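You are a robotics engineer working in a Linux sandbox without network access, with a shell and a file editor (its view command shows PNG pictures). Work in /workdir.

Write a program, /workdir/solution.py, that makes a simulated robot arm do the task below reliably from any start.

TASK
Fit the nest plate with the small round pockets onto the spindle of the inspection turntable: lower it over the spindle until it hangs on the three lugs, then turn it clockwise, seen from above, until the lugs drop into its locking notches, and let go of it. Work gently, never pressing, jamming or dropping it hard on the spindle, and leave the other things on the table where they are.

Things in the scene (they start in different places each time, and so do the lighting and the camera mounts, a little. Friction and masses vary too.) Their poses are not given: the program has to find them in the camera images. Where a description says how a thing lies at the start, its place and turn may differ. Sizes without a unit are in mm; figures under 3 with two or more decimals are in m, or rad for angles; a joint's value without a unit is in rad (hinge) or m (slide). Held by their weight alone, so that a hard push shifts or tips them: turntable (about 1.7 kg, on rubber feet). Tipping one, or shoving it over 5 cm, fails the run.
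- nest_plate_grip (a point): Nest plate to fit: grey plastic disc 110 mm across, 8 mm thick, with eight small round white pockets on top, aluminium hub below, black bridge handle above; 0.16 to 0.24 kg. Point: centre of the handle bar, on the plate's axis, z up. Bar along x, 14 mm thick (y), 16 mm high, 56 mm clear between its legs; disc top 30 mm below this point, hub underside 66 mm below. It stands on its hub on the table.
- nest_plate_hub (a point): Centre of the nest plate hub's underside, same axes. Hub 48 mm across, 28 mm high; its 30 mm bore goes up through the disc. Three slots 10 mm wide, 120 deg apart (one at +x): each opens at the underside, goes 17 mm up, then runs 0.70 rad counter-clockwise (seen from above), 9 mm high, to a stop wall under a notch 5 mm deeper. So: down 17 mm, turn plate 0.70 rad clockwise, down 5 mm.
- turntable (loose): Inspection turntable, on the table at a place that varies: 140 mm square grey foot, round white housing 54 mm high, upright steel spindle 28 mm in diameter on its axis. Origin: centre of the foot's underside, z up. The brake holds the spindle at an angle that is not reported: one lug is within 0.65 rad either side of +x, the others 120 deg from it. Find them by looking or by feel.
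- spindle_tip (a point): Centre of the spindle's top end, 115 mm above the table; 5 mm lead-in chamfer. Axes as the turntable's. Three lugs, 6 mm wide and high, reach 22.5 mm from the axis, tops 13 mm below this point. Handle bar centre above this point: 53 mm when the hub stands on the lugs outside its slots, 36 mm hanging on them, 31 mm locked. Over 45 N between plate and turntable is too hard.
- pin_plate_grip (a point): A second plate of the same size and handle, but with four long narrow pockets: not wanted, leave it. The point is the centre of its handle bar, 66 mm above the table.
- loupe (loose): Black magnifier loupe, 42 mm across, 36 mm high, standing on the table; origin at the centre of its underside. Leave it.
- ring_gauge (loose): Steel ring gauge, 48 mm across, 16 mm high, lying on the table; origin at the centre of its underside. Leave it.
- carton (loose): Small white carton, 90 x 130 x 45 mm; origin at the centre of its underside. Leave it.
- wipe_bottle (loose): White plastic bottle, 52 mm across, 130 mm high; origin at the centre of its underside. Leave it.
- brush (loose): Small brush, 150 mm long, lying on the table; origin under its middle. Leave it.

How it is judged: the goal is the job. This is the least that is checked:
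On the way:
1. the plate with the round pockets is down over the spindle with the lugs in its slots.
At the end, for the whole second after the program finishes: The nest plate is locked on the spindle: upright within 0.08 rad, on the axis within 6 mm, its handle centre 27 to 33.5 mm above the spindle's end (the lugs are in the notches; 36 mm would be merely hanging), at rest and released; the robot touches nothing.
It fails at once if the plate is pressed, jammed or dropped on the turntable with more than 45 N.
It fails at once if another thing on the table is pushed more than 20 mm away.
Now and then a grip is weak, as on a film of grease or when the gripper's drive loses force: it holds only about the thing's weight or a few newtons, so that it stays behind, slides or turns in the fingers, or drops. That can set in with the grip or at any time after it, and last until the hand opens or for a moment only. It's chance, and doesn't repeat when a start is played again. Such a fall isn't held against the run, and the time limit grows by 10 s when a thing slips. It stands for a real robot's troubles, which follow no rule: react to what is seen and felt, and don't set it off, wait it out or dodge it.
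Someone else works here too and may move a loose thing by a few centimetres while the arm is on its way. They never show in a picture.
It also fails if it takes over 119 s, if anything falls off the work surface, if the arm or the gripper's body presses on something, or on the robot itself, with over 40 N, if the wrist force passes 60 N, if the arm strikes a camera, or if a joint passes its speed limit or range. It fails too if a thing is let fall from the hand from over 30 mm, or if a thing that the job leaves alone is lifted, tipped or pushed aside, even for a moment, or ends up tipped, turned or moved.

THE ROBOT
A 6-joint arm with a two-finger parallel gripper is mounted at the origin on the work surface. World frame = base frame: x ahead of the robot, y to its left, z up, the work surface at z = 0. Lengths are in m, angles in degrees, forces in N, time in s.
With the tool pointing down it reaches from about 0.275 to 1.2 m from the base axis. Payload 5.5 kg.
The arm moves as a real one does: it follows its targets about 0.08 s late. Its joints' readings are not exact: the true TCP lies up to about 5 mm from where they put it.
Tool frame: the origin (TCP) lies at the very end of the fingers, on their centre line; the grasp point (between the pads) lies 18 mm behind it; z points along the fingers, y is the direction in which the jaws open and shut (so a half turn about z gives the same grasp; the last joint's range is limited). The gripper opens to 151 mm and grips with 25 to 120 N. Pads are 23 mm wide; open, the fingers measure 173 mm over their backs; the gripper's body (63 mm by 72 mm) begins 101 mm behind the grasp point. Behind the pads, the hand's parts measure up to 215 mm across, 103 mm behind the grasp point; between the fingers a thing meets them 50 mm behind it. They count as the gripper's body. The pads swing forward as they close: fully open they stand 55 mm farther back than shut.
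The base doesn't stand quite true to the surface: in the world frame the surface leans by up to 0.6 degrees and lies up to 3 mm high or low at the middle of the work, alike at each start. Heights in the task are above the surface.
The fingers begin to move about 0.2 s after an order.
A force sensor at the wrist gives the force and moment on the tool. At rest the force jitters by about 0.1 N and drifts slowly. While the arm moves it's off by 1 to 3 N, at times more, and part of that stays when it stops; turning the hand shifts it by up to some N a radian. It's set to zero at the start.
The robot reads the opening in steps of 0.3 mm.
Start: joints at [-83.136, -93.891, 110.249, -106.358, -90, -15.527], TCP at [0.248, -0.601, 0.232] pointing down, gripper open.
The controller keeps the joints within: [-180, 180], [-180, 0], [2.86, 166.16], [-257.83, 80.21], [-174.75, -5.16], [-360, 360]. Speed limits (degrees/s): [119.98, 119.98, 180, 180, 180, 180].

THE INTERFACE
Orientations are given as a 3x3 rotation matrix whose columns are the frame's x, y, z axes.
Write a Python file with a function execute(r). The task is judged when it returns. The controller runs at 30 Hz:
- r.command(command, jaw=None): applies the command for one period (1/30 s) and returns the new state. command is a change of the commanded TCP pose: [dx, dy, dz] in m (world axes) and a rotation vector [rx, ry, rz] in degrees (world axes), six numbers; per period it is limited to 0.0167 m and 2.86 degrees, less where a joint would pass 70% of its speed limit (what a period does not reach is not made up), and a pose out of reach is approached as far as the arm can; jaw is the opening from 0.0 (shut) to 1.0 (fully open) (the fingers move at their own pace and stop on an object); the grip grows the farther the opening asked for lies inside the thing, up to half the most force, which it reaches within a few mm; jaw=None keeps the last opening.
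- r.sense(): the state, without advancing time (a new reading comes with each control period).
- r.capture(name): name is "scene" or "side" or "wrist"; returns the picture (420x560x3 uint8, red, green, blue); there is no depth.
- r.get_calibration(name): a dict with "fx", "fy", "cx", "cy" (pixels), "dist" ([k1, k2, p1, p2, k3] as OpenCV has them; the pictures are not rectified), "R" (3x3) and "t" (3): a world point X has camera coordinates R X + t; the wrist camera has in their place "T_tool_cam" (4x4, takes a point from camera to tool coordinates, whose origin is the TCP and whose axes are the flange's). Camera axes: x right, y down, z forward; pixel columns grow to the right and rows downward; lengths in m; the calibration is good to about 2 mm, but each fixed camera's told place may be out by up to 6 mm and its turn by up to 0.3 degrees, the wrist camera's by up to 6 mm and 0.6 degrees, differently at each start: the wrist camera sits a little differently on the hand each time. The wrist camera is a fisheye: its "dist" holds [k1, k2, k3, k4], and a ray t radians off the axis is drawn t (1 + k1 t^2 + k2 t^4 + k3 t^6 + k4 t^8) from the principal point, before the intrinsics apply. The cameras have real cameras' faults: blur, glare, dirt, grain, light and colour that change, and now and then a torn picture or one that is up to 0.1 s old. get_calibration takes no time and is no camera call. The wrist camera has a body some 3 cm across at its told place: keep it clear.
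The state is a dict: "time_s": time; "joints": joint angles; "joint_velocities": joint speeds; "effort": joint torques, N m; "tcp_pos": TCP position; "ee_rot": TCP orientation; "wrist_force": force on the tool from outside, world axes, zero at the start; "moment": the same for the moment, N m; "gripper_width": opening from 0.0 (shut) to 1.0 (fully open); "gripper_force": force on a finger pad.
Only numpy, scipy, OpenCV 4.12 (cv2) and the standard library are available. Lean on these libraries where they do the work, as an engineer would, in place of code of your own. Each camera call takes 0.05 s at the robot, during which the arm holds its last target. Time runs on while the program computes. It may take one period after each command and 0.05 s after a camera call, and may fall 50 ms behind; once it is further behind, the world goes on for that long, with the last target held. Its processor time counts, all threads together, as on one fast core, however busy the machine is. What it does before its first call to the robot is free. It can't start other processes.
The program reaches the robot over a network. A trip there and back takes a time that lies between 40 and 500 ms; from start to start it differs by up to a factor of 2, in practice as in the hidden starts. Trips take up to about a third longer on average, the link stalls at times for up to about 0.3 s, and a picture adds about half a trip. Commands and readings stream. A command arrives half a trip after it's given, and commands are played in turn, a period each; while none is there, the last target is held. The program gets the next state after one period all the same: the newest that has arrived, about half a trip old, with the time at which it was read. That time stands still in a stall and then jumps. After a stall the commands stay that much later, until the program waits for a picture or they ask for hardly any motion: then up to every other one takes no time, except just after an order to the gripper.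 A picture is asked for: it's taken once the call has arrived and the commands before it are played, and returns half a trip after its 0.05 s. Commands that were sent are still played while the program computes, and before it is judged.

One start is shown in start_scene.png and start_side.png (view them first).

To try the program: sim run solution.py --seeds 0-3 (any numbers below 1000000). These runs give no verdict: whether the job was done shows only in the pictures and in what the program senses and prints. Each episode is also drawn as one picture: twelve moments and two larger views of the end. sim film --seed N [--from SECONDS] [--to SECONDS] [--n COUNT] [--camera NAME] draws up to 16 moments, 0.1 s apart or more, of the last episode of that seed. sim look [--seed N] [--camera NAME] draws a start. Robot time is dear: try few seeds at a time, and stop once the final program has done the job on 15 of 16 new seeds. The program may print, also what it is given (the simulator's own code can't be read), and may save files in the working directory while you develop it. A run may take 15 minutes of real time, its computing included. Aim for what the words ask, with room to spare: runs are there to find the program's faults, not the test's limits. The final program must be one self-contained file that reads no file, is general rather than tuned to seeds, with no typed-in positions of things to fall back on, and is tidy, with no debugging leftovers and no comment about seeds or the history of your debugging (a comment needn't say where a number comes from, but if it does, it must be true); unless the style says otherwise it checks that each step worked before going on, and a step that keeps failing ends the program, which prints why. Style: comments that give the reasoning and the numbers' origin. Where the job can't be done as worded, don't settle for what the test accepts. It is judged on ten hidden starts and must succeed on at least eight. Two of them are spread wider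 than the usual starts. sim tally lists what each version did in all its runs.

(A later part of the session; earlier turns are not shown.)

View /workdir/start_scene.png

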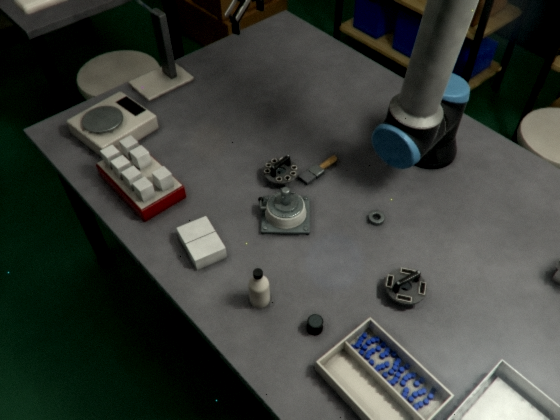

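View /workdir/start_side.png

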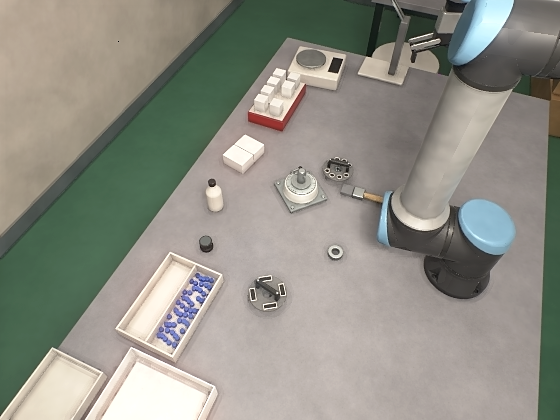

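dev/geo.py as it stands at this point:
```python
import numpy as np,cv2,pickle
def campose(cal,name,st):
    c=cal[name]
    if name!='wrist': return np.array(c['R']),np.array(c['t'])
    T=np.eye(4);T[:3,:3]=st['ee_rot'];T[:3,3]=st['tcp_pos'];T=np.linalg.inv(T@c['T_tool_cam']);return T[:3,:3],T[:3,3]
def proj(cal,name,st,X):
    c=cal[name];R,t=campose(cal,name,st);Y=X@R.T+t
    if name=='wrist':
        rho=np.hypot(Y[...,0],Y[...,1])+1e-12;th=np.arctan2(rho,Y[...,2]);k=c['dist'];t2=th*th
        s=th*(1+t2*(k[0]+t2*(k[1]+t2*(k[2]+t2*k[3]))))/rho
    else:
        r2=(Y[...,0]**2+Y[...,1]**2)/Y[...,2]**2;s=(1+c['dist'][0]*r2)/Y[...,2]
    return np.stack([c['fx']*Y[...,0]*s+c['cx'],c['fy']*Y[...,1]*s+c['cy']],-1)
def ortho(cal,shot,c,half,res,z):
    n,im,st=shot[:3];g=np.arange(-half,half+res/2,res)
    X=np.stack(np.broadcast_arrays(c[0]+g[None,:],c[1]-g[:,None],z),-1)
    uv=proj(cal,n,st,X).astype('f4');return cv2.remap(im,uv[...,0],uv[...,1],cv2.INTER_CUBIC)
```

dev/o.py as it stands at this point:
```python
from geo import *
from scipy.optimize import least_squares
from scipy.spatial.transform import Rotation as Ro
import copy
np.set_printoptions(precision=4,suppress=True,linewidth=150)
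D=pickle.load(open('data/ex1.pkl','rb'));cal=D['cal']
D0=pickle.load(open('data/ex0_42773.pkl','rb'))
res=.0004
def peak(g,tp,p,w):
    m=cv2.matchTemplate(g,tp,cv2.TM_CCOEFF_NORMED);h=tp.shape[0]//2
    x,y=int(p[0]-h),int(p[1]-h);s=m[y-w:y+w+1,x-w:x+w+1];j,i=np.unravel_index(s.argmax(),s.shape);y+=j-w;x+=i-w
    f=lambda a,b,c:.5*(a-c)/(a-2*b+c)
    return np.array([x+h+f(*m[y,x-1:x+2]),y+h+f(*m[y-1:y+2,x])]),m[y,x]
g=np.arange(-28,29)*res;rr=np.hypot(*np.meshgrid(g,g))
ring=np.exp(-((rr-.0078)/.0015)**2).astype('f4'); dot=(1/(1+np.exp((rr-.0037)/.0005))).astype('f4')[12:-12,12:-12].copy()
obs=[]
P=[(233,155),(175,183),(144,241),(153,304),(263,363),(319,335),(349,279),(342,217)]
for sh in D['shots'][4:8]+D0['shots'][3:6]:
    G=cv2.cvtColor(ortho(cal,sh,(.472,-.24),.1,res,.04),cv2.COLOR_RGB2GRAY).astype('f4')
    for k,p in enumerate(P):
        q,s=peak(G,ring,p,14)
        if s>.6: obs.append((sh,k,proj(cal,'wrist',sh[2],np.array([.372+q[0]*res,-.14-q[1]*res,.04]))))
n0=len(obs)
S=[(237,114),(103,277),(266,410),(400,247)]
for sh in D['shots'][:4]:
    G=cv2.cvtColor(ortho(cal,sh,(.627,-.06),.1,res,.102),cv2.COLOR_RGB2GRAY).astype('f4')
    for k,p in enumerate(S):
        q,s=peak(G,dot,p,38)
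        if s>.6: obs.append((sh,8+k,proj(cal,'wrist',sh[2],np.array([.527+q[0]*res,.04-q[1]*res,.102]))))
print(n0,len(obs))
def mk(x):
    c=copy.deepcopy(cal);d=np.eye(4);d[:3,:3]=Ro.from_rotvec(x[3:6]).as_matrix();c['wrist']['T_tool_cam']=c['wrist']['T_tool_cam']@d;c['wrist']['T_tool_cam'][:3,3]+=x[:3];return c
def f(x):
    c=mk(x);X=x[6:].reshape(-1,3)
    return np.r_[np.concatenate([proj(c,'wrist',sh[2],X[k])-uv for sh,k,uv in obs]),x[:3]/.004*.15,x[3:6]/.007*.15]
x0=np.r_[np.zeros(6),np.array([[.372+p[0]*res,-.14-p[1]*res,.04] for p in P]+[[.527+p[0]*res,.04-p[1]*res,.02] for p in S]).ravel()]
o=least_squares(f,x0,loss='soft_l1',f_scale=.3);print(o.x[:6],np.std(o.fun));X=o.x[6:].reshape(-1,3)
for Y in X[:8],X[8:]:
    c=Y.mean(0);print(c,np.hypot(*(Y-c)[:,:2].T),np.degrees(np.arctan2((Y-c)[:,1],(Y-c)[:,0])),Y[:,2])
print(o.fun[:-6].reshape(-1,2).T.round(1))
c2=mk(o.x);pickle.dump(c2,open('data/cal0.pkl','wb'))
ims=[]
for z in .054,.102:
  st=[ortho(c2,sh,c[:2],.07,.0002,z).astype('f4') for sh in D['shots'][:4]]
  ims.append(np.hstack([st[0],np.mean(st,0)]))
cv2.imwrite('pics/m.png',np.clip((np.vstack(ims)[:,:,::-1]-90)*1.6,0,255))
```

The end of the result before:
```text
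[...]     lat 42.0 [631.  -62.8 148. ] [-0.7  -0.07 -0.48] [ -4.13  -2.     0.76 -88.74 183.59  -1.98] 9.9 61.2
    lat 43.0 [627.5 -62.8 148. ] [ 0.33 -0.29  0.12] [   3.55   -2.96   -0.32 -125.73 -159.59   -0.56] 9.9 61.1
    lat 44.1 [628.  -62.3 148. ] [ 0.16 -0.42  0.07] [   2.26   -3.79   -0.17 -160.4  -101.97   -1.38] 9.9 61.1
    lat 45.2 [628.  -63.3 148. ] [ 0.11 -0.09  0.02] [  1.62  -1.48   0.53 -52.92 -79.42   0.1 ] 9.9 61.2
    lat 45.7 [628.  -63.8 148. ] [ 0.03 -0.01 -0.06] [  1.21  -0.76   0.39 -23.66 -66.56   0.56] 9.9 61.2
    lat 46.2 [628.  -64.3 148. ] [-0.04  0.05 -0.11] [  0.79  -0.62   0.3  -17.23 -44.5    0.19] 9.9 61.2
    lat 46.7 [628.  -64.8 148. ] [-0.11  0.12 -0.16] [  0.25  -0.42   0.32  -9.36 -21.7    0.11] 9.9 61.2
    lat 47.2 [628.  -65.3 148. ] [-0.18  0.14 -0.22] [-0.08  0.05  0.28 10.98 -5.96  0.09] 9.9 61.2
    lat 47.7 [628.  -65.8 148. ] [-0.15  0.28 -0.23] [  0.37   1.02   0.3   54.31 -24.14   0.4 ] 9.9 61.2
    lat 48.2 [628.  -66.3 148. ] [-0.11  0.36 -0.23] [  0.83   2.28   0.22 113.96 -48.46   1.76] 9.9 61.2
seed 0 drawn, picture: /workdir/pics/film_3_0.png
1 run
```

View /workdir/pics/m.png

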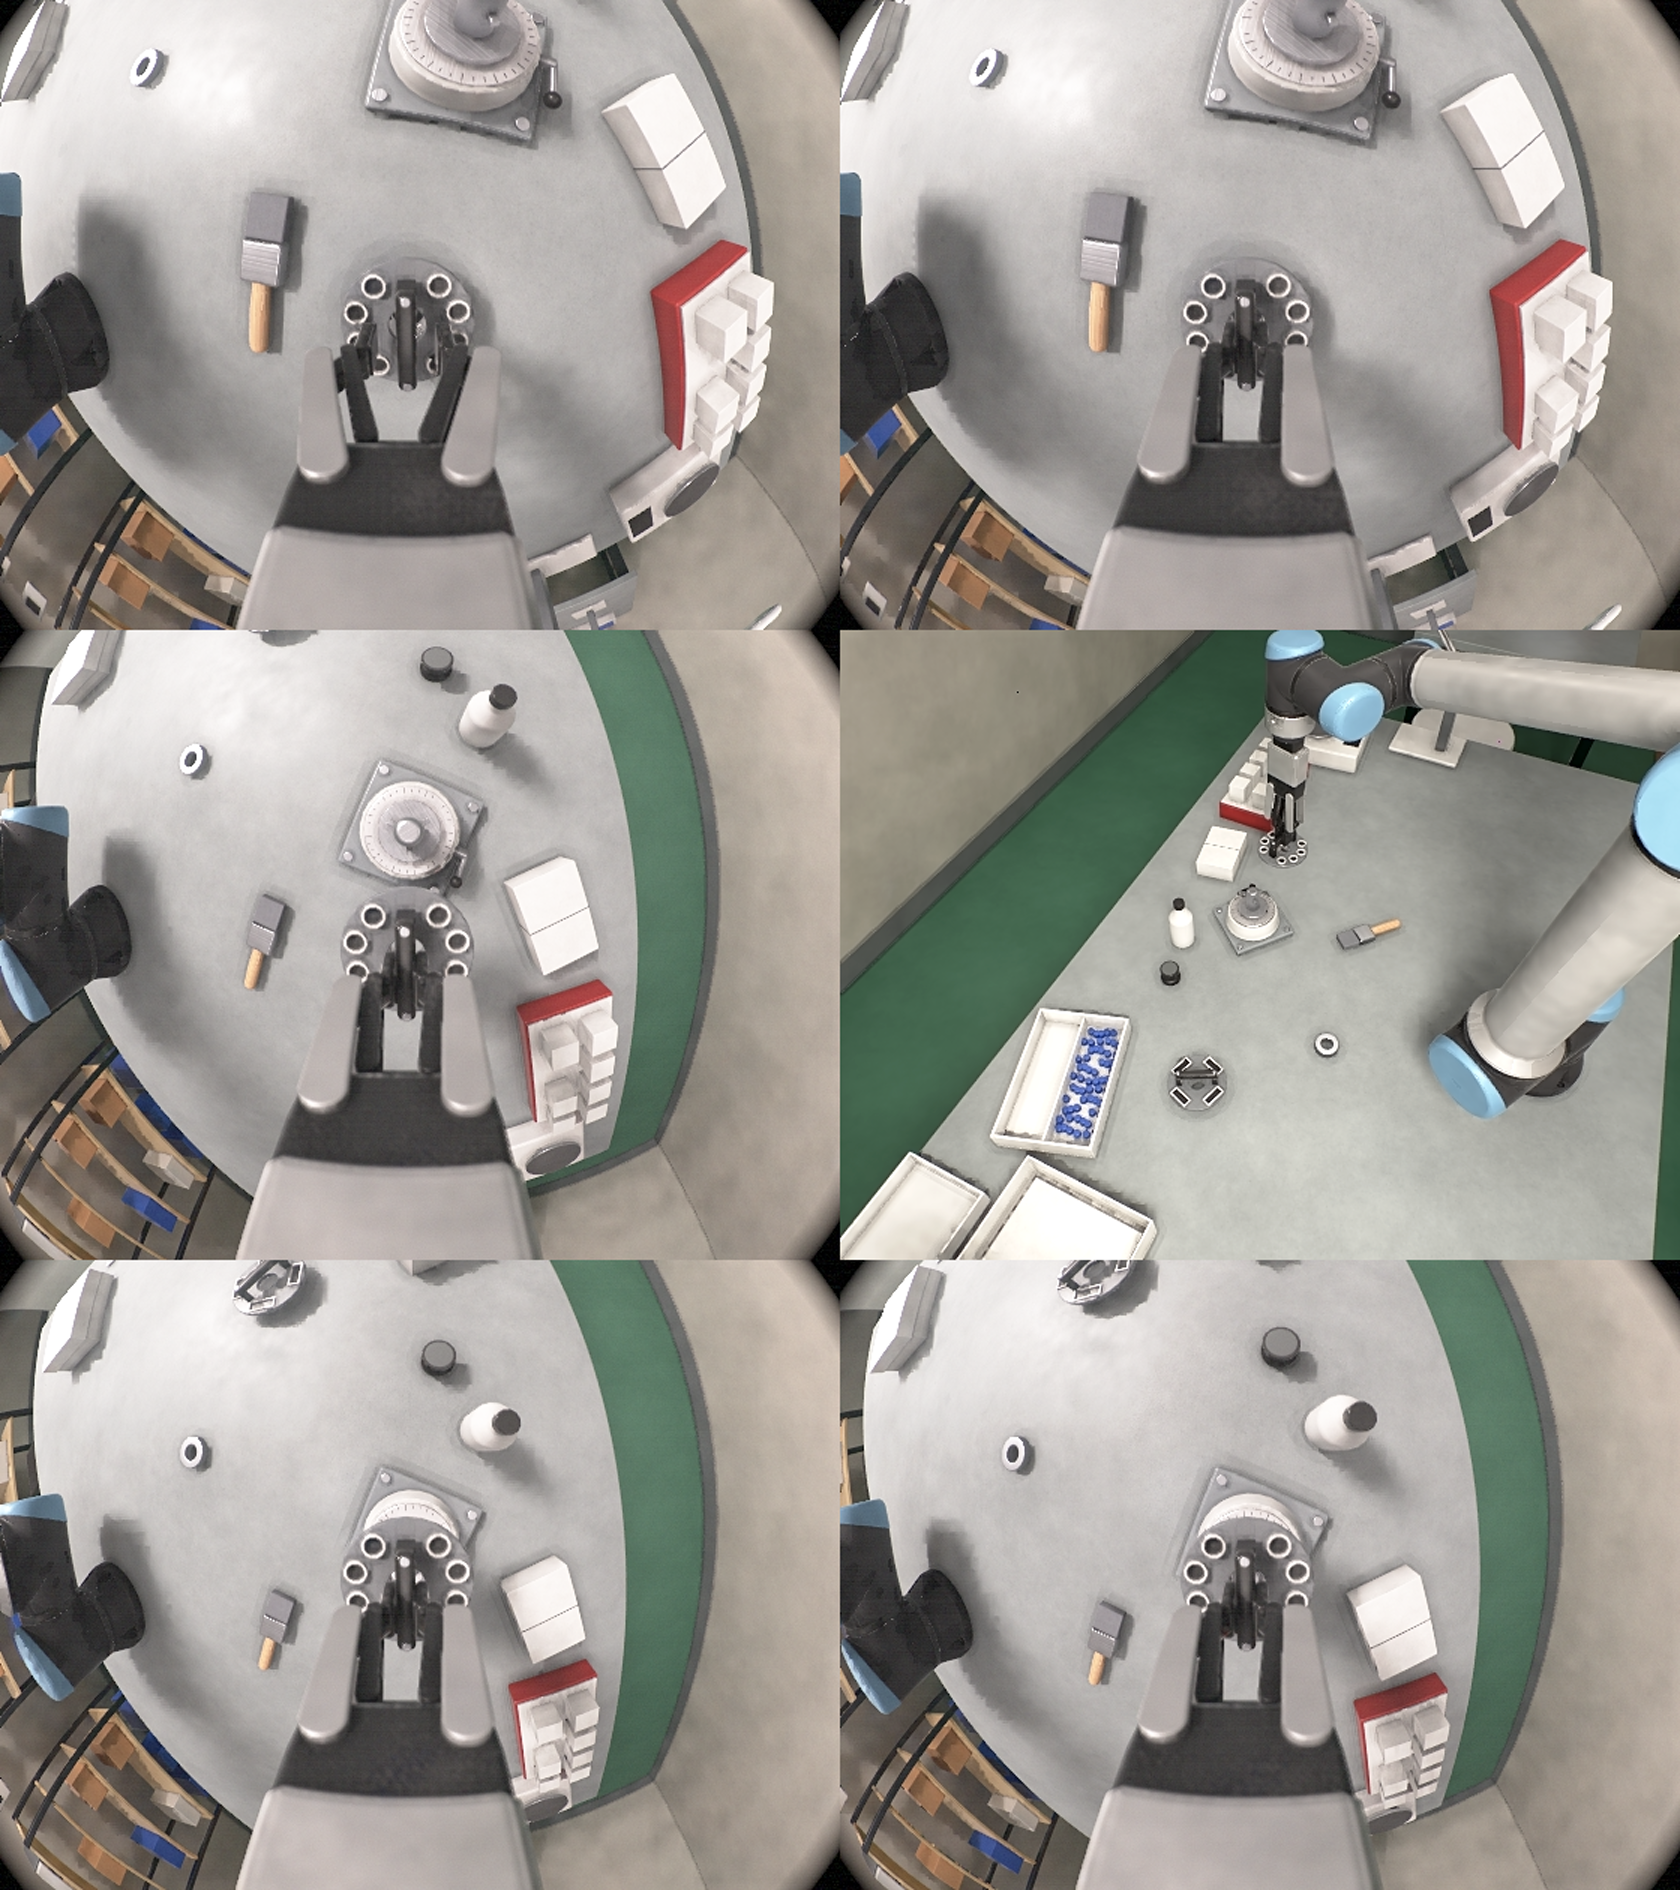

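```bash
cd /workdir; cat > dev/ex3.py <<'E'
import numpy as np, pickle
def execute(r):
    cal={n:r.get_calibration(n) for n in('scene','side','wrist')}
    D={'cal':cal,'shots':[]}
    for n in 'scene','side':
        im=r.capture(n); D['shots'].append((n,im,r.sense()))
    pickle.dump(D,open('data/ex3_%d.pkl'%int(cal['scene']['t'][0]*1e6),'wb'))
E
sim run dev/ex3.py --seeds 1-12 | grep ran; cat > dev/o.py <<'E'
from geo import *
import glob
o=[]
for f in sorted(glob.glob('data/ex3*')):
    D=pickle.load(open(f,'rb'))
    o+=[ortho(D['cal'],s,(.55,0),.55,.003,.04)[:,50:-60,::-1] for s in D['shots']]
cv2.imwrite('pics/m.png',np.vstack([np.hstack(o[i:i+6]) for i in range(0,24,6)]))
E
python3 dev/o.py
```

View /workdir/pics/m.png

```text
seed 1: ran (2.1 s)
seed 2: ran (2.17 s)
seed 3: ran (2.01 s)
seed 4: ran (2.4 s)
seed 5: ran (2.13 s)
seed 6: ran (2.35 s)
seed 7: ran (2.33 s)
seed 8: ran (2.02 s)
seed 9: ran (2.26 s)
seed 10: ran (2.12 s)
seed 11: ran (2.31 s)
seed 12: ran (2.07 s)
```

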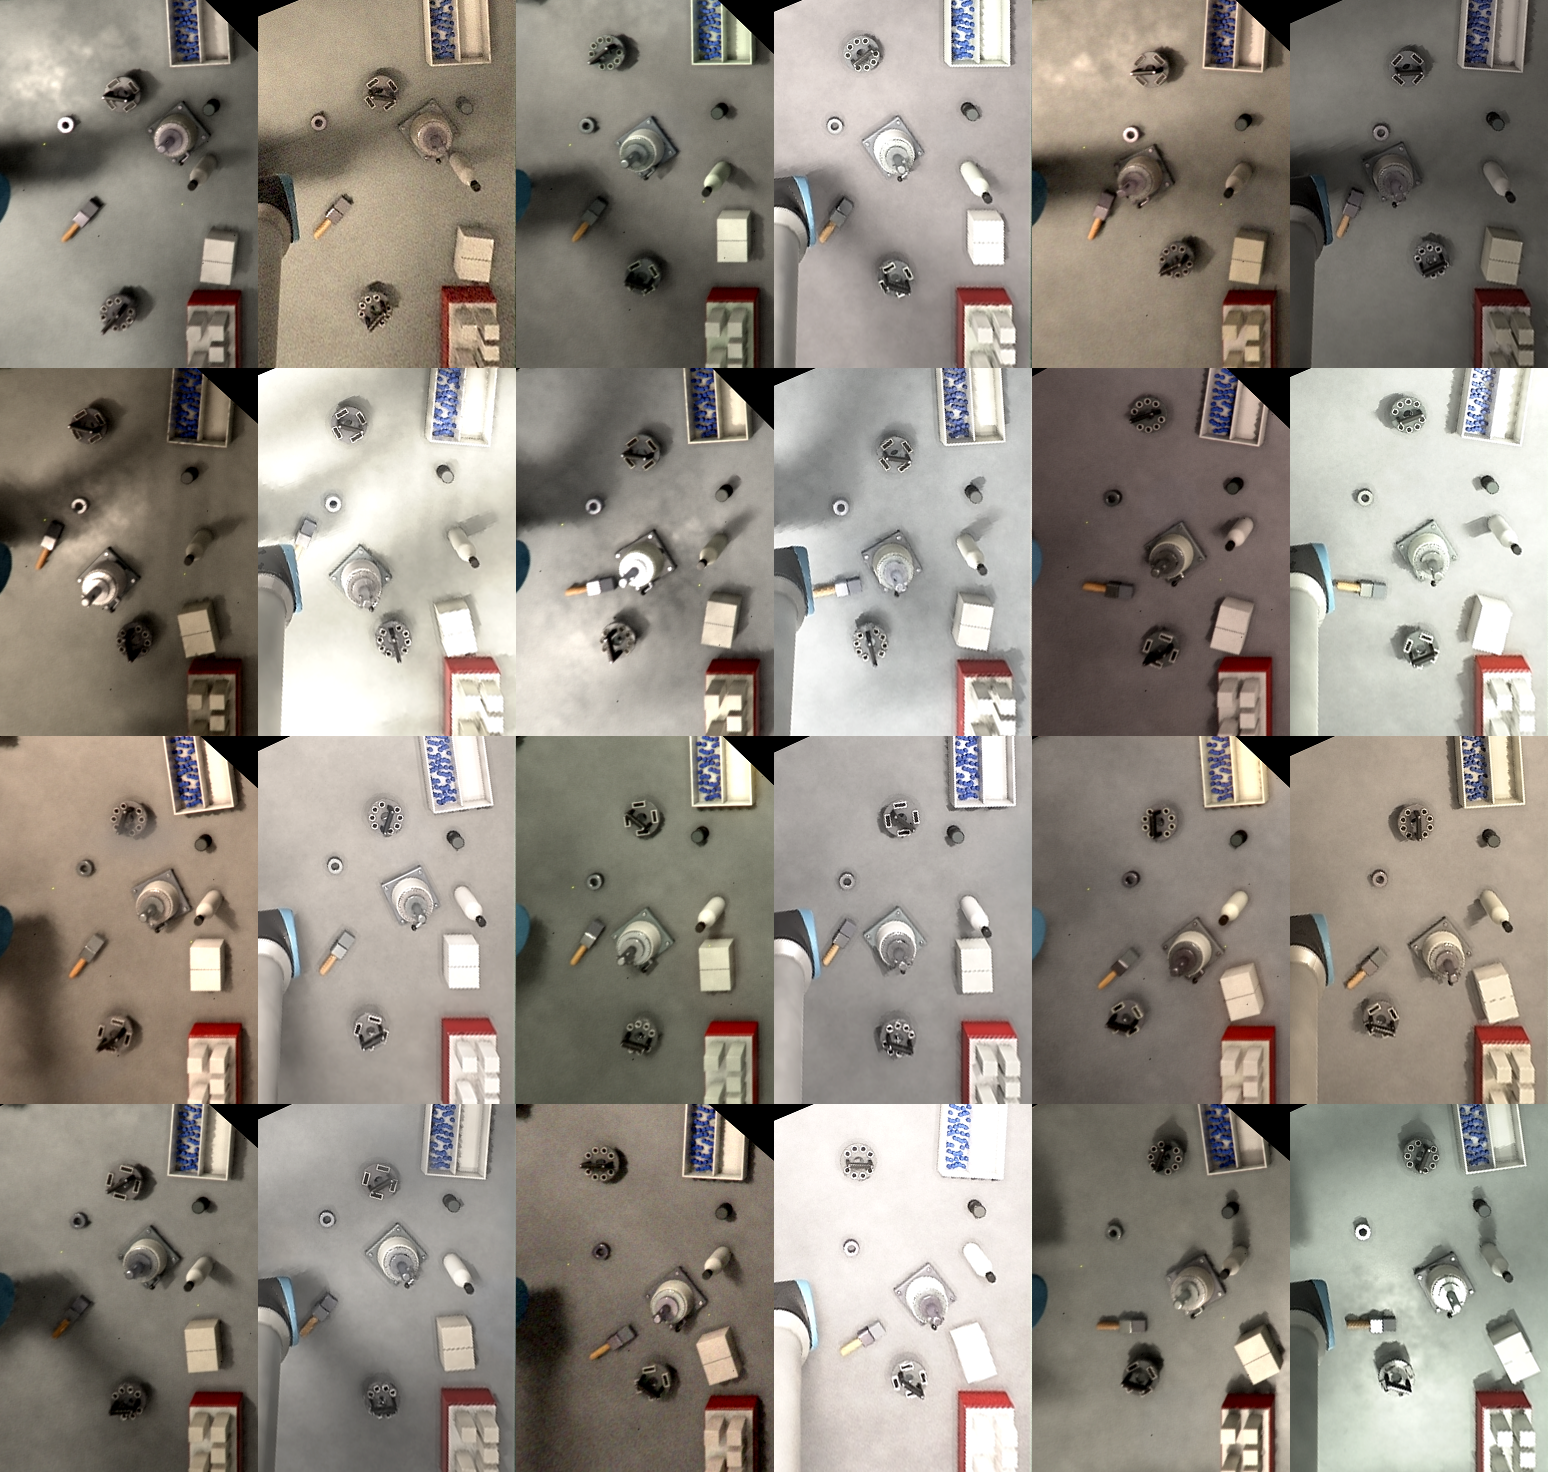

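```bash
cd /workdir; cat > dev/o.py <<'E'
from geo import *
from scipy.optimize import least_squares
np.set_printoptions(precision=4,suppress=True,linewidth=150)
D=pickle.load(open('data/ex2.pkl','rb'));cal=pickle.load(open('data/cal0.pkl','rb'))
res=.0004
def peak(g,tp,p,w):
    m=cv2.matchTemplate(g,tp,cv2.TM_CCOEFF_NORMED);h=tp.shape[0]//2
    x,y=int(p[0]-h),int(p[1]-h);s=m[y-w:y+w+1,x-w:x+w+1];j,i=np.unravel_index(s.argmax(),s.shape);y+=j-w;x+=i-w
    f=lambda a,b,c:.5*(a-c)/(a-2*b+c)
    return np.array([x+h+f(*m[y,x-1:x+2]),y+h+f(*m[y-1:y+2,x])]),m[y,x]
g=np.arange(-28,29)*res;rr=np.hypot(*np.meshgrid(g,g))
ring=np.exp(-((rr-.0078)/.0015)**2).astype('f4')
for i in 0,1,2,3,5,6:
    sh=D['shots'][i];st=sh[2];p=st['tcp_pos'];R=st['ee_rot'];z=p[2]-.011
    G=cv2.cvtColor(ortho(cal,sh,p,.1,res,z),cv2.COLOR_RGB2GRAY).astype('f4')
    a=np.radians([36,72,-36,-72]);M=np.c_[.0417*np.cos(a),.0417*np.sin(a),0*a];uv=[]
    for m in M:
        w=R@m;q,s=peak(G,ring,(250+w[0]/res,250-w[1]/res),12);uv.append(proj(cal,'wrist',st,np.array([p[0]-.1+q[0]*res,p[1]+.1-q[1]*res,z])))
    o=least_squares(lambda x:(proj(cal,'wrist',st,(M+x)@R.T+p)-uv).ravel(),[0,0,.011]);print(i,o.x*1e3,R@o.x*1e3,np.std(o.fun))
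a=ortho(cal,D['shots'][3],(.628,-.0628),.07,.0002,.115)
for r_ in 9,14: cv2.circle(a,(350,350),r_*5,(255,0,0))
D1=pickle.load(open('data/ex1.pkl','rb'))
b=ortho(cal,D1['shots'][0],(.628,-.0628),.07,.0002,.115)
for r_ in 9,14: cv2.circle(b,(350,350),r_*5,(255,0,0))
cv2.imwrite('pics/m.png',np.hstack([a,b])[:,:,::-1])
# radial profile
for z in .054,:
  for sh in D1['shots'][0],D1['shots'][2]:
    rr=np.arange(0.005,.06,.0005);an=np.linspace(0,6.283,360)
    X=np.stack(np.broadcast_arrays(.628+rr[:,None]*np.cos(an),-.0628+rr[:,None]*np.sin(an),z),-1);uv=proj(cal,'wrist',sh[2],X).astype('f4')
    print(dict(zip((rr*1e3).round(1).tolist(),np.median(cv2.remap(sh[1][...,1],uv[...,0],uv[...,1],2),1).tolist())))
E
python3 dev/o.py
```

View /workdir/pics/m.png

```text
0 [ 0.2901  0.0679 11.1756] [  0.2011   0.2198 -11.1756] 0.08822987890267968
1 [ 0.2289 -0.3877 11.9185] [ -0.2153   0.3781 -11.9191] 0.07018958074961647
2 [ 0.1995 -0.2786 11.9807] [ -0.1488   0.314  -11.9806] 0.07112594182736388
3 [ 0.2374 -0.3367 12.0411] [ -0.263   0.324 -12.041] 0.07933596354585452
5 [ 0.1955 -0.3349 12.0091] [ -0.2733   0.2824 -12.009 ] 0.07295344370538061
6 [ 0.0554 -0.105  12.0569] [ -0.0827   0.0775 -12.057 ] 0.10649382229669203
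{5.0: 197.0, 5.5: 198.0, 6.0: 199.0, 6.5: 199.0, 7.0: 199.0, 7.5: 200.0, 8.0: 199.0, 8.5: 199.0, 9.0: 197.0, 9.5: 197.0, 10.0: 197.0, 10.5: 198.0, 11.0: 196.0, 11.5: 195.0, 12.0: 191.0, 12.5: 181.5, 13.0: 163.5, 13.5: 144.5, 14.0: 131.0, 14.5: 130.0, 15.0: 129.0, 15.5: 128.0, 16.0: 132.0, 16.5: 131.5, 17.0: 130.0, 17.5: 137.0, 18.0: 143.0, 18.5: 149.0, 19.0: 158.0, 19.5: 165.0, 20.0: 169.0, 20.5: 170.0, 21.0: 171.0, 21.5: 172.0, 22.0: 173.0, 22.5: 174.0, 23.0: 176.0, 23.5: 178.0, 24.0: 180.5, 24.5: 181.0, 25.0: 180.5, 25.5: 181.0, 26.0: 183.0, 26.5: 184.0, 27.0: 184.0, 27.5: 185.0, 28.0: 185.0, 28.5: 186.0, 29.0: 187.0, 29.5: 187.0, 30.0: 187.0, 30.5: 187.0, 31.0: 188.0, 31.5: 188.5, 32.0: 188.0, 32.5: 185.0, 33.0: 183.0, 33.5: 180.0, 34.0: 177.0, 34.5: 173.0, 35.0: 173.0, 35.5: 177.0, 36.0: 182.5, 36.5: 183.0, 37.0: 184.0, 37.5: 191.0, 38.0: 196.5, 38.5: 206.0, 39.0: 209.0, 39.5: 214.5, 40.0: 217.0, 40.5: 221.5, 41.0: 223.0, 41.5: 223.0, 42.0: 224.0, 42.5: 223.0, 43.0: 221.0, 43.5: 221.0, 44.0: 222.0, 44.5: 223.0, 45.0: 223.0, 45.5: 223.0, 46.0: 225.0, 46.5: 226.0, 47.0: 227.0, 47.5: 228.0, 48.0: 226.0, 48.5: 222.5, 49.0: 219.0, 49.5: 212.5, 50.0: 215.0, 50.5: 221.0, 51.0: 228.0, 51.5: 231.0, 52.0: 225.0, 52.5: 210.0, 53.0: 188.0, 53.5: 170.0, 54.0: 159.0, 54.5: 155.0, 55.0: 155.0, 55.5: 156.0, 56.0: 157.0, 56.5: 159.0, 57.0: 161.0, 57.5: 162.0, 58.0: 163.0, 58.5: 163.0, 59.0: 164.0, 59.5: 163.0}
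{5.0: 190.0, 5.5: 190.0, 6.0: 190.0, 6.5: 190.0, 7.0: 190.0, 7.5: 190.5, 8.0: 191.0, 8.5: 192.0, 9.0: 192.0, 9.5: 191.0, 10.0: 190.0, 10.5: 190.0, 11.0: 189.0, 11.5: 182.0, 12.0: 178.0, 12.5: 173.5, 13.0: 167.0, 13.5: 157.0, 14.0: 149.0, 14.5: 141.0, 15.0: 142.0, 15.5: 137.0, 16.0: 135.0, 16.5: 138.0, 17.0: 142.5, 17.5: 145.0, 18.0: 145.5, 18.5: 153.5, 19.0: 159.5, 19.5: 168.0, 20.0: 175.5, 20.5: 179.0, 21.0: 180.0, 21.5: 179.5, 22.0: 181.0, 22.5: 181.0, 23.0: 181.0, 23.5: 182.0, 24.0: 183.0, 24.5: 184.0, 25.0: 185.0, 25.5: 185.0, 26.0: 186.0, 26.5: 189.0, 27.0: 190.0, 27.5: 192.0, 28.0: 194.5, 28.5: 195.0, 29.0: 196.0, 29.5: 197.0, 30.0: 197.0, 30.5: 196.5, 31.0: 197.5, 31.5: 199.0, 32.0: 200.0, 32.5: 201.0, 33.0: 198.0, 33.5: 194.0, 34.0: 192.0, 34.5: 188.0, 35.0: 188.5, 35.5: 199.0, 36.0: 206.0, 36.5: 208.5, 37.0: 212.0, 37.5: 215.0, 38.0: 217.0, 38.5: 221.0, 39.0: 223.5, 39.5: 227.5, 40.0: 231.0, 40.5: 233.0, 41.0: 233.0, 41.5: 234.0, 42.0: 234.0, 42.5: 232.0, 43.0: 232.0, 43.5: 231.0, 44.0: 231.0, 44.5: 230.0, 45.0: 230.5, 45.5: 231.0, 46.0: 231.0, 46.5: 233.0, 47.0: 236.0, 47.5: 236.0, 48.0: 234.0, 48.5: 230.0, 49.0: 227.0, 49.5: 223.0, 50.0: 222.0, 50.5: 227.5, 51.0: 233.0, 51.5: 236.0, 52.0: 233.0, 52.5: 221.0, 53.0: 198.0, 53.5: 179.0, 54.0: 165.0, 54.5: 159.0, 55.0: 157.0, 55.5: 161.0, 56.0: 163.0, 56.5: 165.0, 57.0: 166.0, 57.5: 167.0, 58.0: 167.0, 58.5: 169.0, 59.0: 169.0, 59.5: 169.0}
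```

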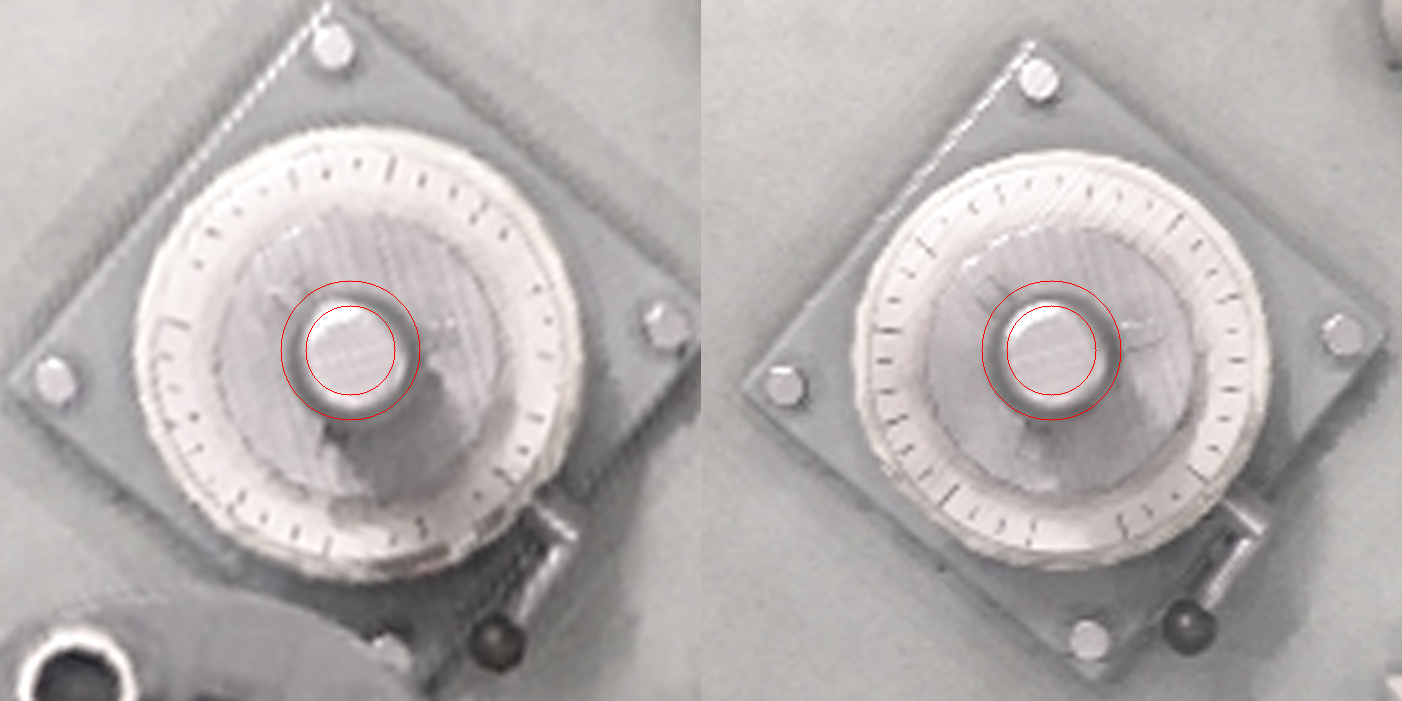

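```bash
cd /workdir; cat > solution.py <<'E'
"""Fit the nest plate with the round pockets onto the turntable's bayonet spindle.

The wrist camera finds the plate by its eight white pocket rings, and the turntable by its
white housing and the four screws of its foot. The close views also correct the camera's
told mounting. The lugs' angle is read from pictures. The plate looks the same after a half
turn while its three slots do not, so which of two angles (60 deg apart) fits is felt.
Every move that may end in contact is guarded by the wrist force.

Lengths are in m, angles in rad, forces in N. "Task" marks a figure from the task's text,
"measured" one taken from wrist pictures or force readings of this robot.
"""
from dataclasses import dataclass, field

import cv2
import numpy as np
from scipy.optimize import least_squares
from scipy.spatial.transform import Rotation

cv2.setNumThreads(1)    # all threads' time counts, so more of them gain nothing

DEG = np.pi / 180
UP = np.array([0.0, 0.0, 1.0])


def on_circle(radius, degrees, z):
    a = np.array(degrees) * DEG
    return np.stack([radius * np.cos(a), radius * np.sin(a), np.full(len(a), z)], axis=1)


# The plate, from the centre of its handle bar, x along the bar.
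BAR_ABOVE_HUB = 0.066                                                       # task
RINGS = on_circle(0.042, [36, 72, -36, -72, 108, 144, -108, -144], -0.026)  # measured
RING_RADIUS = 0.0078                                                        # measured
NEAR_RINGS = 4          # the first four are in plain view while the plate is held

# The turntable, from the centre of its foot's underside.
SCREWS = on_circle(0.082, [45, 135, 225, 315], 0.018)   # measured
SCREW_RADIUS = 0.0047                                   # measured
HOUSING_RADIUS, HOUSING_TOP = 0.0528, 0.054             # measured, task
TIP = 0.115                                             # task
LUG_TOP, LUG_WIDTH = TIP - 0.013, 0.006                 # task

# Height of the handle bar above the spindle's tip, and the turn between the last two (task).
ON_TIP, ON_LUGS, HANGING, LOCKED = 0.066, 0.053, 0.036, 0.031
LOCK_TURN = 0.70

# The hand.
JAW_SPAN = 0.151        # task
JAW_AROUND_BAR = 0.042  # 14 mm free on each side of the 14 mm bar
JAW_GRIP = 0.004        # 10 mm inside the bar: full grip, and an empty hand shows in the width
BAR_BEHIND_TCP = 0.016  # bar wholly on the pads, finger ends 10 mm above the pockets


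class Failure(Exception):
    """The job cannot go on."""


class Retry(Exception):
    """This try went wrong: let go, look again and take a new grip."""


def wrap(angle, period=2 * np.pi):
    """The equivalent of angle, modulo period, that is nearest to zero."""
    return (angle + period / 2) % period - period / 2


def rot_z(angle):
    return Rotation.from_rotvec(angle * UP).as_matrix()


def hand_down(yaw):
    """The tool pointing down with its x axis (the camera's side) at yaw."""
    return rot_z(yaw) @ np.diag([1.0, -1.0, -1.0])


def yaw_of(rot):
    return np.arctan2(rot[1, 0], rot[0, 0])


def bearing(pos):
    return np.arctan2(pos[1], pos[0])


def at_height(pos, z):
    return np.array([pos[0], pos[1], z])


# ---------------------------------------------------------------------------- seeing

@dataclass
class Pose:
    pos: np.ndarray
    rot: np.ndarray

    def apply(self, points):
        return points @ self.rot.T + self.pos

    def local(self, points):
        return (points - self.pos) @ self.rot

    def nudged(self, step):
        """Shifted by step[:3] and turned by the rotation vector step[3:], in the parent's axes."""
        return Pose(self.pos + step[:3], cv2.Rodrigues(np.asarray(step[3:], float))[0] @ self.rot)

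    @property
    def yaw(self):
        return yaw_of(self.rot)

    @property
    def tilt(self):
        return np.arccos(min(1.0, abs(self.rot[2, 2])))


@dataclass
class View:
    grey: np.ndarray
    tool: Pose


@dataclass
class Sighting:
    """Model points of a thing and the pixels where one view shows them."""
    view: View
    points: np.ndarray
    pixels: np.ndarray


@dataclass
class Thing:
    """A thing's pose and its sightings since it last moved."""
    pose: Pose
    sightings: list = field(default_factory=list)


class Camera:
    """The wrist fisheye."""

    def __init__(self, calibration):
        self.focal = np.array([calibration["fx"], calibration["fy"]])
        self.centre = np.array([calibration["cx"], calibration["cy"]])
        self.dist = np.asarray(calibration["dist"], float)
        told = np.asarray(calibration["T_tool_cam"], float)
        self.told = Pose(told[:3, 3], told[:3, :3])
        self.correction = np.zeros(6)
        self.mount = self.told

    def project(self, view, points, mount=None):
        ray = (mount or self.mount).local(view.tool.local(points))
        across = np.hypot(ray[..., 0], ray[..., 1]) + 1e-12
        t = np.arctan2(across, ray[..., 2])
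        drawn = t * np.polyval(np.r_[self.dist[::-1], 1.0], t * t)
        return ray[..., :2] * (drawn / across)[..., None] * self.focal + self.centre

    def error(self, sighting, pose, mount=None):
        return (self.project(sighting.view, pose.apply(sighting.points), mount)
                - sighting.pixels).ravel()

    def fit(self, sighting, guess, spread):
        """The pose that explains one sighting, and the rms error left, in pixels.

        spread says how far off the guess may be, per shift and per turn."""
        def residuals(step):
            return np.r_[self.error(sighting, guess.nudged(step)) / PIXEL_NOISE, step / spread]
        step = least_squares(residuals, np.zeros(6), loss="soft_l1", x_scale=0.01,
                             ftol=1e-4, max_nfev=25).x
        pose = guess.nudged(step)
        return pose, np.sqrt(np.mean(self.error(sighting, pose) ** 2))

    def adjust(self, things):
        """Refine the mounting and the things' poses together, from all their sightings.

        Views at different turns of the hand reveal where the camera really sits. The
        priors are about half of the task's bounds: 6 mm and 0.6 deg for the mounting,
        0.6 deg for the table's lean."""
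        mount_spread = np.repeat([0.003, 0.4 * DEG], 3)

        def unpack(x):
            return (self.told.nudged(x[:6]),
                    [t.pose.nudged(step) for t, step in zip(things, x[6:].reshape(-1, 6))])

        def residuals(x):
            mount, poses = unpack(x)
            parts = [x[:6] / mount_spread]
            for thing, pose in zip(things, poses):
                parts += [self.error(s, pose, mount) / PIXEL_NOISE for s in thing.sightings]
                parts.append(pose.rot[:2, 2] / (0.4 * DEG if thing.pose.tilt < 3 * DEG else 1.0))
            return np.concatenate(parts)

        start = np.r_[self.correction, np.zeros(6 * len(things))]
        x = least_squares(residuals, start, loss="soft_l1", x_scale=0.01,
                          ftol=1e-4, max_nfev=15).x
        self.correction = x[:6]
        self.mount, poses = unpack(x)
        for thing, pose in zip(things, poses):
            thing.pose = pose


PIXEL_NOISE = 0.2       # features fit to 0.1-0.2 pixels (measured)


class Patch:
    """A view resampled onto a square of a plane, where circles are round and true to size."""

    def __init__(self, camera, view, plane, half, step):
        self.plane, self.step, self.mid = plane, step, int(half / step)
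        size = 2 * self.mid + 1
        # The mapping is smooth: work it out on a coarse grid and interpolate.
        knots = size // 4 + 2
        axis = np.linspace(0, size - 1, knots)
        coarse = camera.project(view, self.world(np.stack(np.meshgrid(axis, axis), axis=-1)))
        scale = (size - 1) / (knots - 1)
        pixels = cv2.warpAffine(coarse.astype(np.float32), np.diag([scale, scale, 1])[:2],
                                (size, size), borderMode=cv2.BORDER_REPLICATE)
        self.image = cv2.remap(view.grey, pixels, None, cv2.INTER_CUBIC,
                               borderMode=cv2.BORDER_REPLICATE)

    def world(self, cells):
        flat = (np.asarray(cells, float) - self.mid) * self.step
        return self.plane.apply(np.concatenate([flat, np.zeros_like(flat[..., :1])], axis=-1))

    def offsets(self, reach):
        """Offsets from a kernel's centre, as complex numbers x + iy."""
        axis = np.arange(-int(reach / self.step), int(reach / self.step) + 1) * self.step
        return axis[None, :] + 1j * axis[:, None]

    def ring_score(self):
        """Correlation with a white pocket ring, -1 to 1."""
        radius = np.abs(self.offsets(0.0112))
        ring = np.exp(-((radius - RING_RADIUS) / max(0.0015, self.step)) ** 2).astype(np.float32)
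        padded = cv2.copyMakeBorder(self.image, *[len(ring) // 2] * 4, cv2.BORDER_REPLICATE)
        return cv2.matchTemplate(padded, ring, cv2.TM_CCOEFF_NORMED)

    def disc_score(self, radius, width):
        """How much of a circle is the edge of a bright disc, -1 to 1.

        Only the edges' directions count, which the light changes little. Slopes under
        about 3 grey levels per mm are taken for grain."""
        smooth = cv2.GaussianBlur(self.image, (0, 0), max(0.6, 0.0006 / self.step))
        gx, gy = (cv2.Sobel(smooth, cv2.CV_32F, *d, scale=1 / 8) for d in ((1, 0), (0, 1)))
        size = np.sqrt(gx * gx + gy * gy + (3000 * min(self.step, 0.001)) ** 2)
        offsets = self.offsets(radius + 2 * width)
        weight = np.exp(-((np.abs(offsets) - radius) / width) ** 2)
        inward = -np.exp(1j * np.angle(offsets)) * weight / weight.sum()
        return (cv2.filter2D(gx / size, -1, inward.real.astype(np.float32))
                + cv2.filter2D(gy / size, -1, inward.imag.astype(np.float32)))

    def best_pattern(self, score, points, yaws, extra=0.0):
        """Where and at which of the yaws the points' mean score, plus extra, is highest."""
        pad = int(np.hypot(*points[:, :2].T).max() / self.step) + 2
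        padded, size = np.pad(score, pad), len(score)
        best = (-np.inf, None, None)
        for yaw in yaws:
            cells = np.rint((points @ rot_z(yaw).T)[:, :2] / self.step).astype(int) + pad
            total = sum(padded[y:y + size, x:x + size] for x, y in cells) / len(points) + extra
            _, value, _, cell = cv2.minMaxLoc(total)
            best = max(best, (value, cell, yaw), key=lambda b: b[0])
        value, cell, yaw = best
        rot = self.plane.rot @ rot_z(yaw)
        return value, Pose(self.world(cell) - rot[:, 2] * points[0, 2], rot)

    def peak_near(self, score, point, reach):
        """The score's peak within reach of a world point, between the cells, and its value."""
        n = int(reach / self.step)
        x, y = np.rint(self.plane.local(point)[:2] / self.step).astype(int) + self.mid
        if min(x, y) < n or max(x, y) + n >= len(score):
            return point, 0.0
        window = score[y - n:y + n + 1, x - n:x + n + 1]
        _, value, _, (i, j) = cv2.minMaxLoc(window)
        if min(i, j) == 0 or max(i, j) == 2 * n:
            return point, 0.0
        vertex = [0.5 * (a - c) / (a - 2 * b + c - 1e-9)
                  for a, b, c in (window[j, i - 1:i + 2], window[j - 1:j + 2, i])]
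        return self.world(np.array([x - n + i, y - n + j]) + vertex), value


def plane_of(pose, height):
    return Pose(pose.apply(height * UP), pose.rot)


def search_plate(camera, view, guess, half, step):
    """The best match of the ring pattern in the plane where guess has its rings."""
    patch = Patch(camera, view, plane_of(guess, RINGS[0, 2]), half, step)
    score = cv2.dilate(patch.ring_score(), np.ones((3, 3)))     # forgive a cell's error
    return patch.best_pattern(score, RINGS, np.arange(0, 180, 4) * DEG)


def search_turntable(camera, view, guess, half, step):
    """The best match of the housing's rim and the foot's screws around guess."""
    rim = Patch(camera, view, plane_of(guess, HOUSING_TOP), half, step)
    foot = Patch(camera, view, plane_of(guess, SCREWS[0, 2]), half, step)
    screws = cv2.dilate(foot.disc_score(SCREW_RADIUS, step), np.ones((3, 3)))
    return foot.best_pattern(screws, SCREWS, np.arange(-45, 45, 2) * DEG,
                             extra=rim.disc_score(HOUSING_RADIUS, 0.002))


def sight(camera, view, pose, points, score_of, least, reach=0.005):
    """Pin down each of the points near where pose has it, dropping those scoring under least."""
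    half = np.hypot(*points[0, :2]) + 0.018
    patch = Patch(camera, view, plane_of(pose, points[0, 2]), half, 0.0005)
    score = score_of(patch)
    places, values = zip(*(patch.peak_near(score, p, reach) for p in pose.apply(points)))
    seen = np.array(values) > least
    return Sighting(view, points[seen], camera.project(view, np.array(places))[seen])


def sight_rings(camera, view, pose, rings=RINGS):
    return sight(camera, view, pose, rings, Patch.ring_score, 0.55)


def sight_screws(camera, view, pose):
    return sight(camera, view, pose, SCREWS, lambda p: p.disc_score(SCREW_RADIUS, 0.001), 0.3)
E
cat > dev/t1.py <<'E'
import sys,pickle,time,glob;sys.path.insert(0,'/workdir')
from solution import *
np.set_printoptions(precision=4,suppress=True,linewidth=150)
def V(sh): return View(cv2.cvtColor(sh[1],cv2.COLOR_RGB2GRAY).astype('f4'),Pose(sh[2]['tcp_pos'],sh[2]['ee_rot']))
if __name__=='__main__':
  D=pickle.load(open('data/ex0_42773.pkl','rb'));cam=Camera(D['cal']['wrist'])
  for sh in D['shots'][3:7]:
    v=V(sh);t=time.process_time();c=v.tool.pos
    s,p=search_plate(cam,v,Pose(np.array([.55,c[1],.066]),np.eye(3)),.35,.002);t1=time.process_time()
    s2,p2=search_turntable(cam,v,Pose(np.array([.55,c[1],0]),np.eye(3)),.35,.002)
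    print(s,p.pos,p.yaw/DEG,s2,p2.pos,p2.yaw/DEG,t1-t,time.process_time()-t1)
  D=pickle.load(open('data/ex1.pkl','rb'))
  T=Thing(Pose(np.array([.62,-.06,0]),np.eye(3)))
  for sh in D['shots'][:4]:
    v=V(sh);t=time.process_time();s,p=search_turntable(cam,v,Pose(np.array([.62,-.06,0]),np.eye(3)),.14,.0012)
    g=sight_screws(cam,v,p);p,e=cam.fit(g,p,np.array([.1,.1,.01,.007,.007,1]));print(s,len(g.points),p.pos,p.yaw/DEG,e,time.process_time()-t)
E
python3 dev/t1.py
```

```text
0.6701971888542175 [ 0.472 -0.24   0.066] 59.99999999999999 1.2513021230697632 [ 0.624 -0.06   0.   ] -39.0 0.0733193299999999 0.17854787500000002
0.6930540800094604 [ 0.47  -0.242  0.066] 59.99999999999999 1.7663726806640625 [ 0.622 -0.062  0.   ] -40.99999999999999 0.06744005299999989 0.17584973999999987
0.7177321314811707 [ 0.472 -0.242  0.066] 59.99999999999999 1.739677906036377 [ 0.624 -0.06   0.   ] -39.0 0.06680949000000025 0.17797492299999984
0.2911413908004761 [0.576 0.142 0.066] 56.0 1.2034257650375366 [ 0.628 -0.06   0.   ] -39.0 0.06261566100000016 0.16654697699999987
1.5723344087600708 4 [ 0.6248 -0.0625 -0.0029] -39.33478528679887 0.15735409793646696 0.24084388499999987
1.5585285425186157 4 [ 0.6246 -0.0626 -0.0032] -39.13643875874909 0.29112065691483424 0.24330604099999986
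1.5601767301559448 4 [ 0.627  -0.06   -0.0023] -39.355493669509414 0.061371575695716114 0.2343941690000002
1.55120849609375 4 [ 0.6256 -0.0653 -0.0015] -39.69688650468156 0.324987163640517 0.23310838200000017
```

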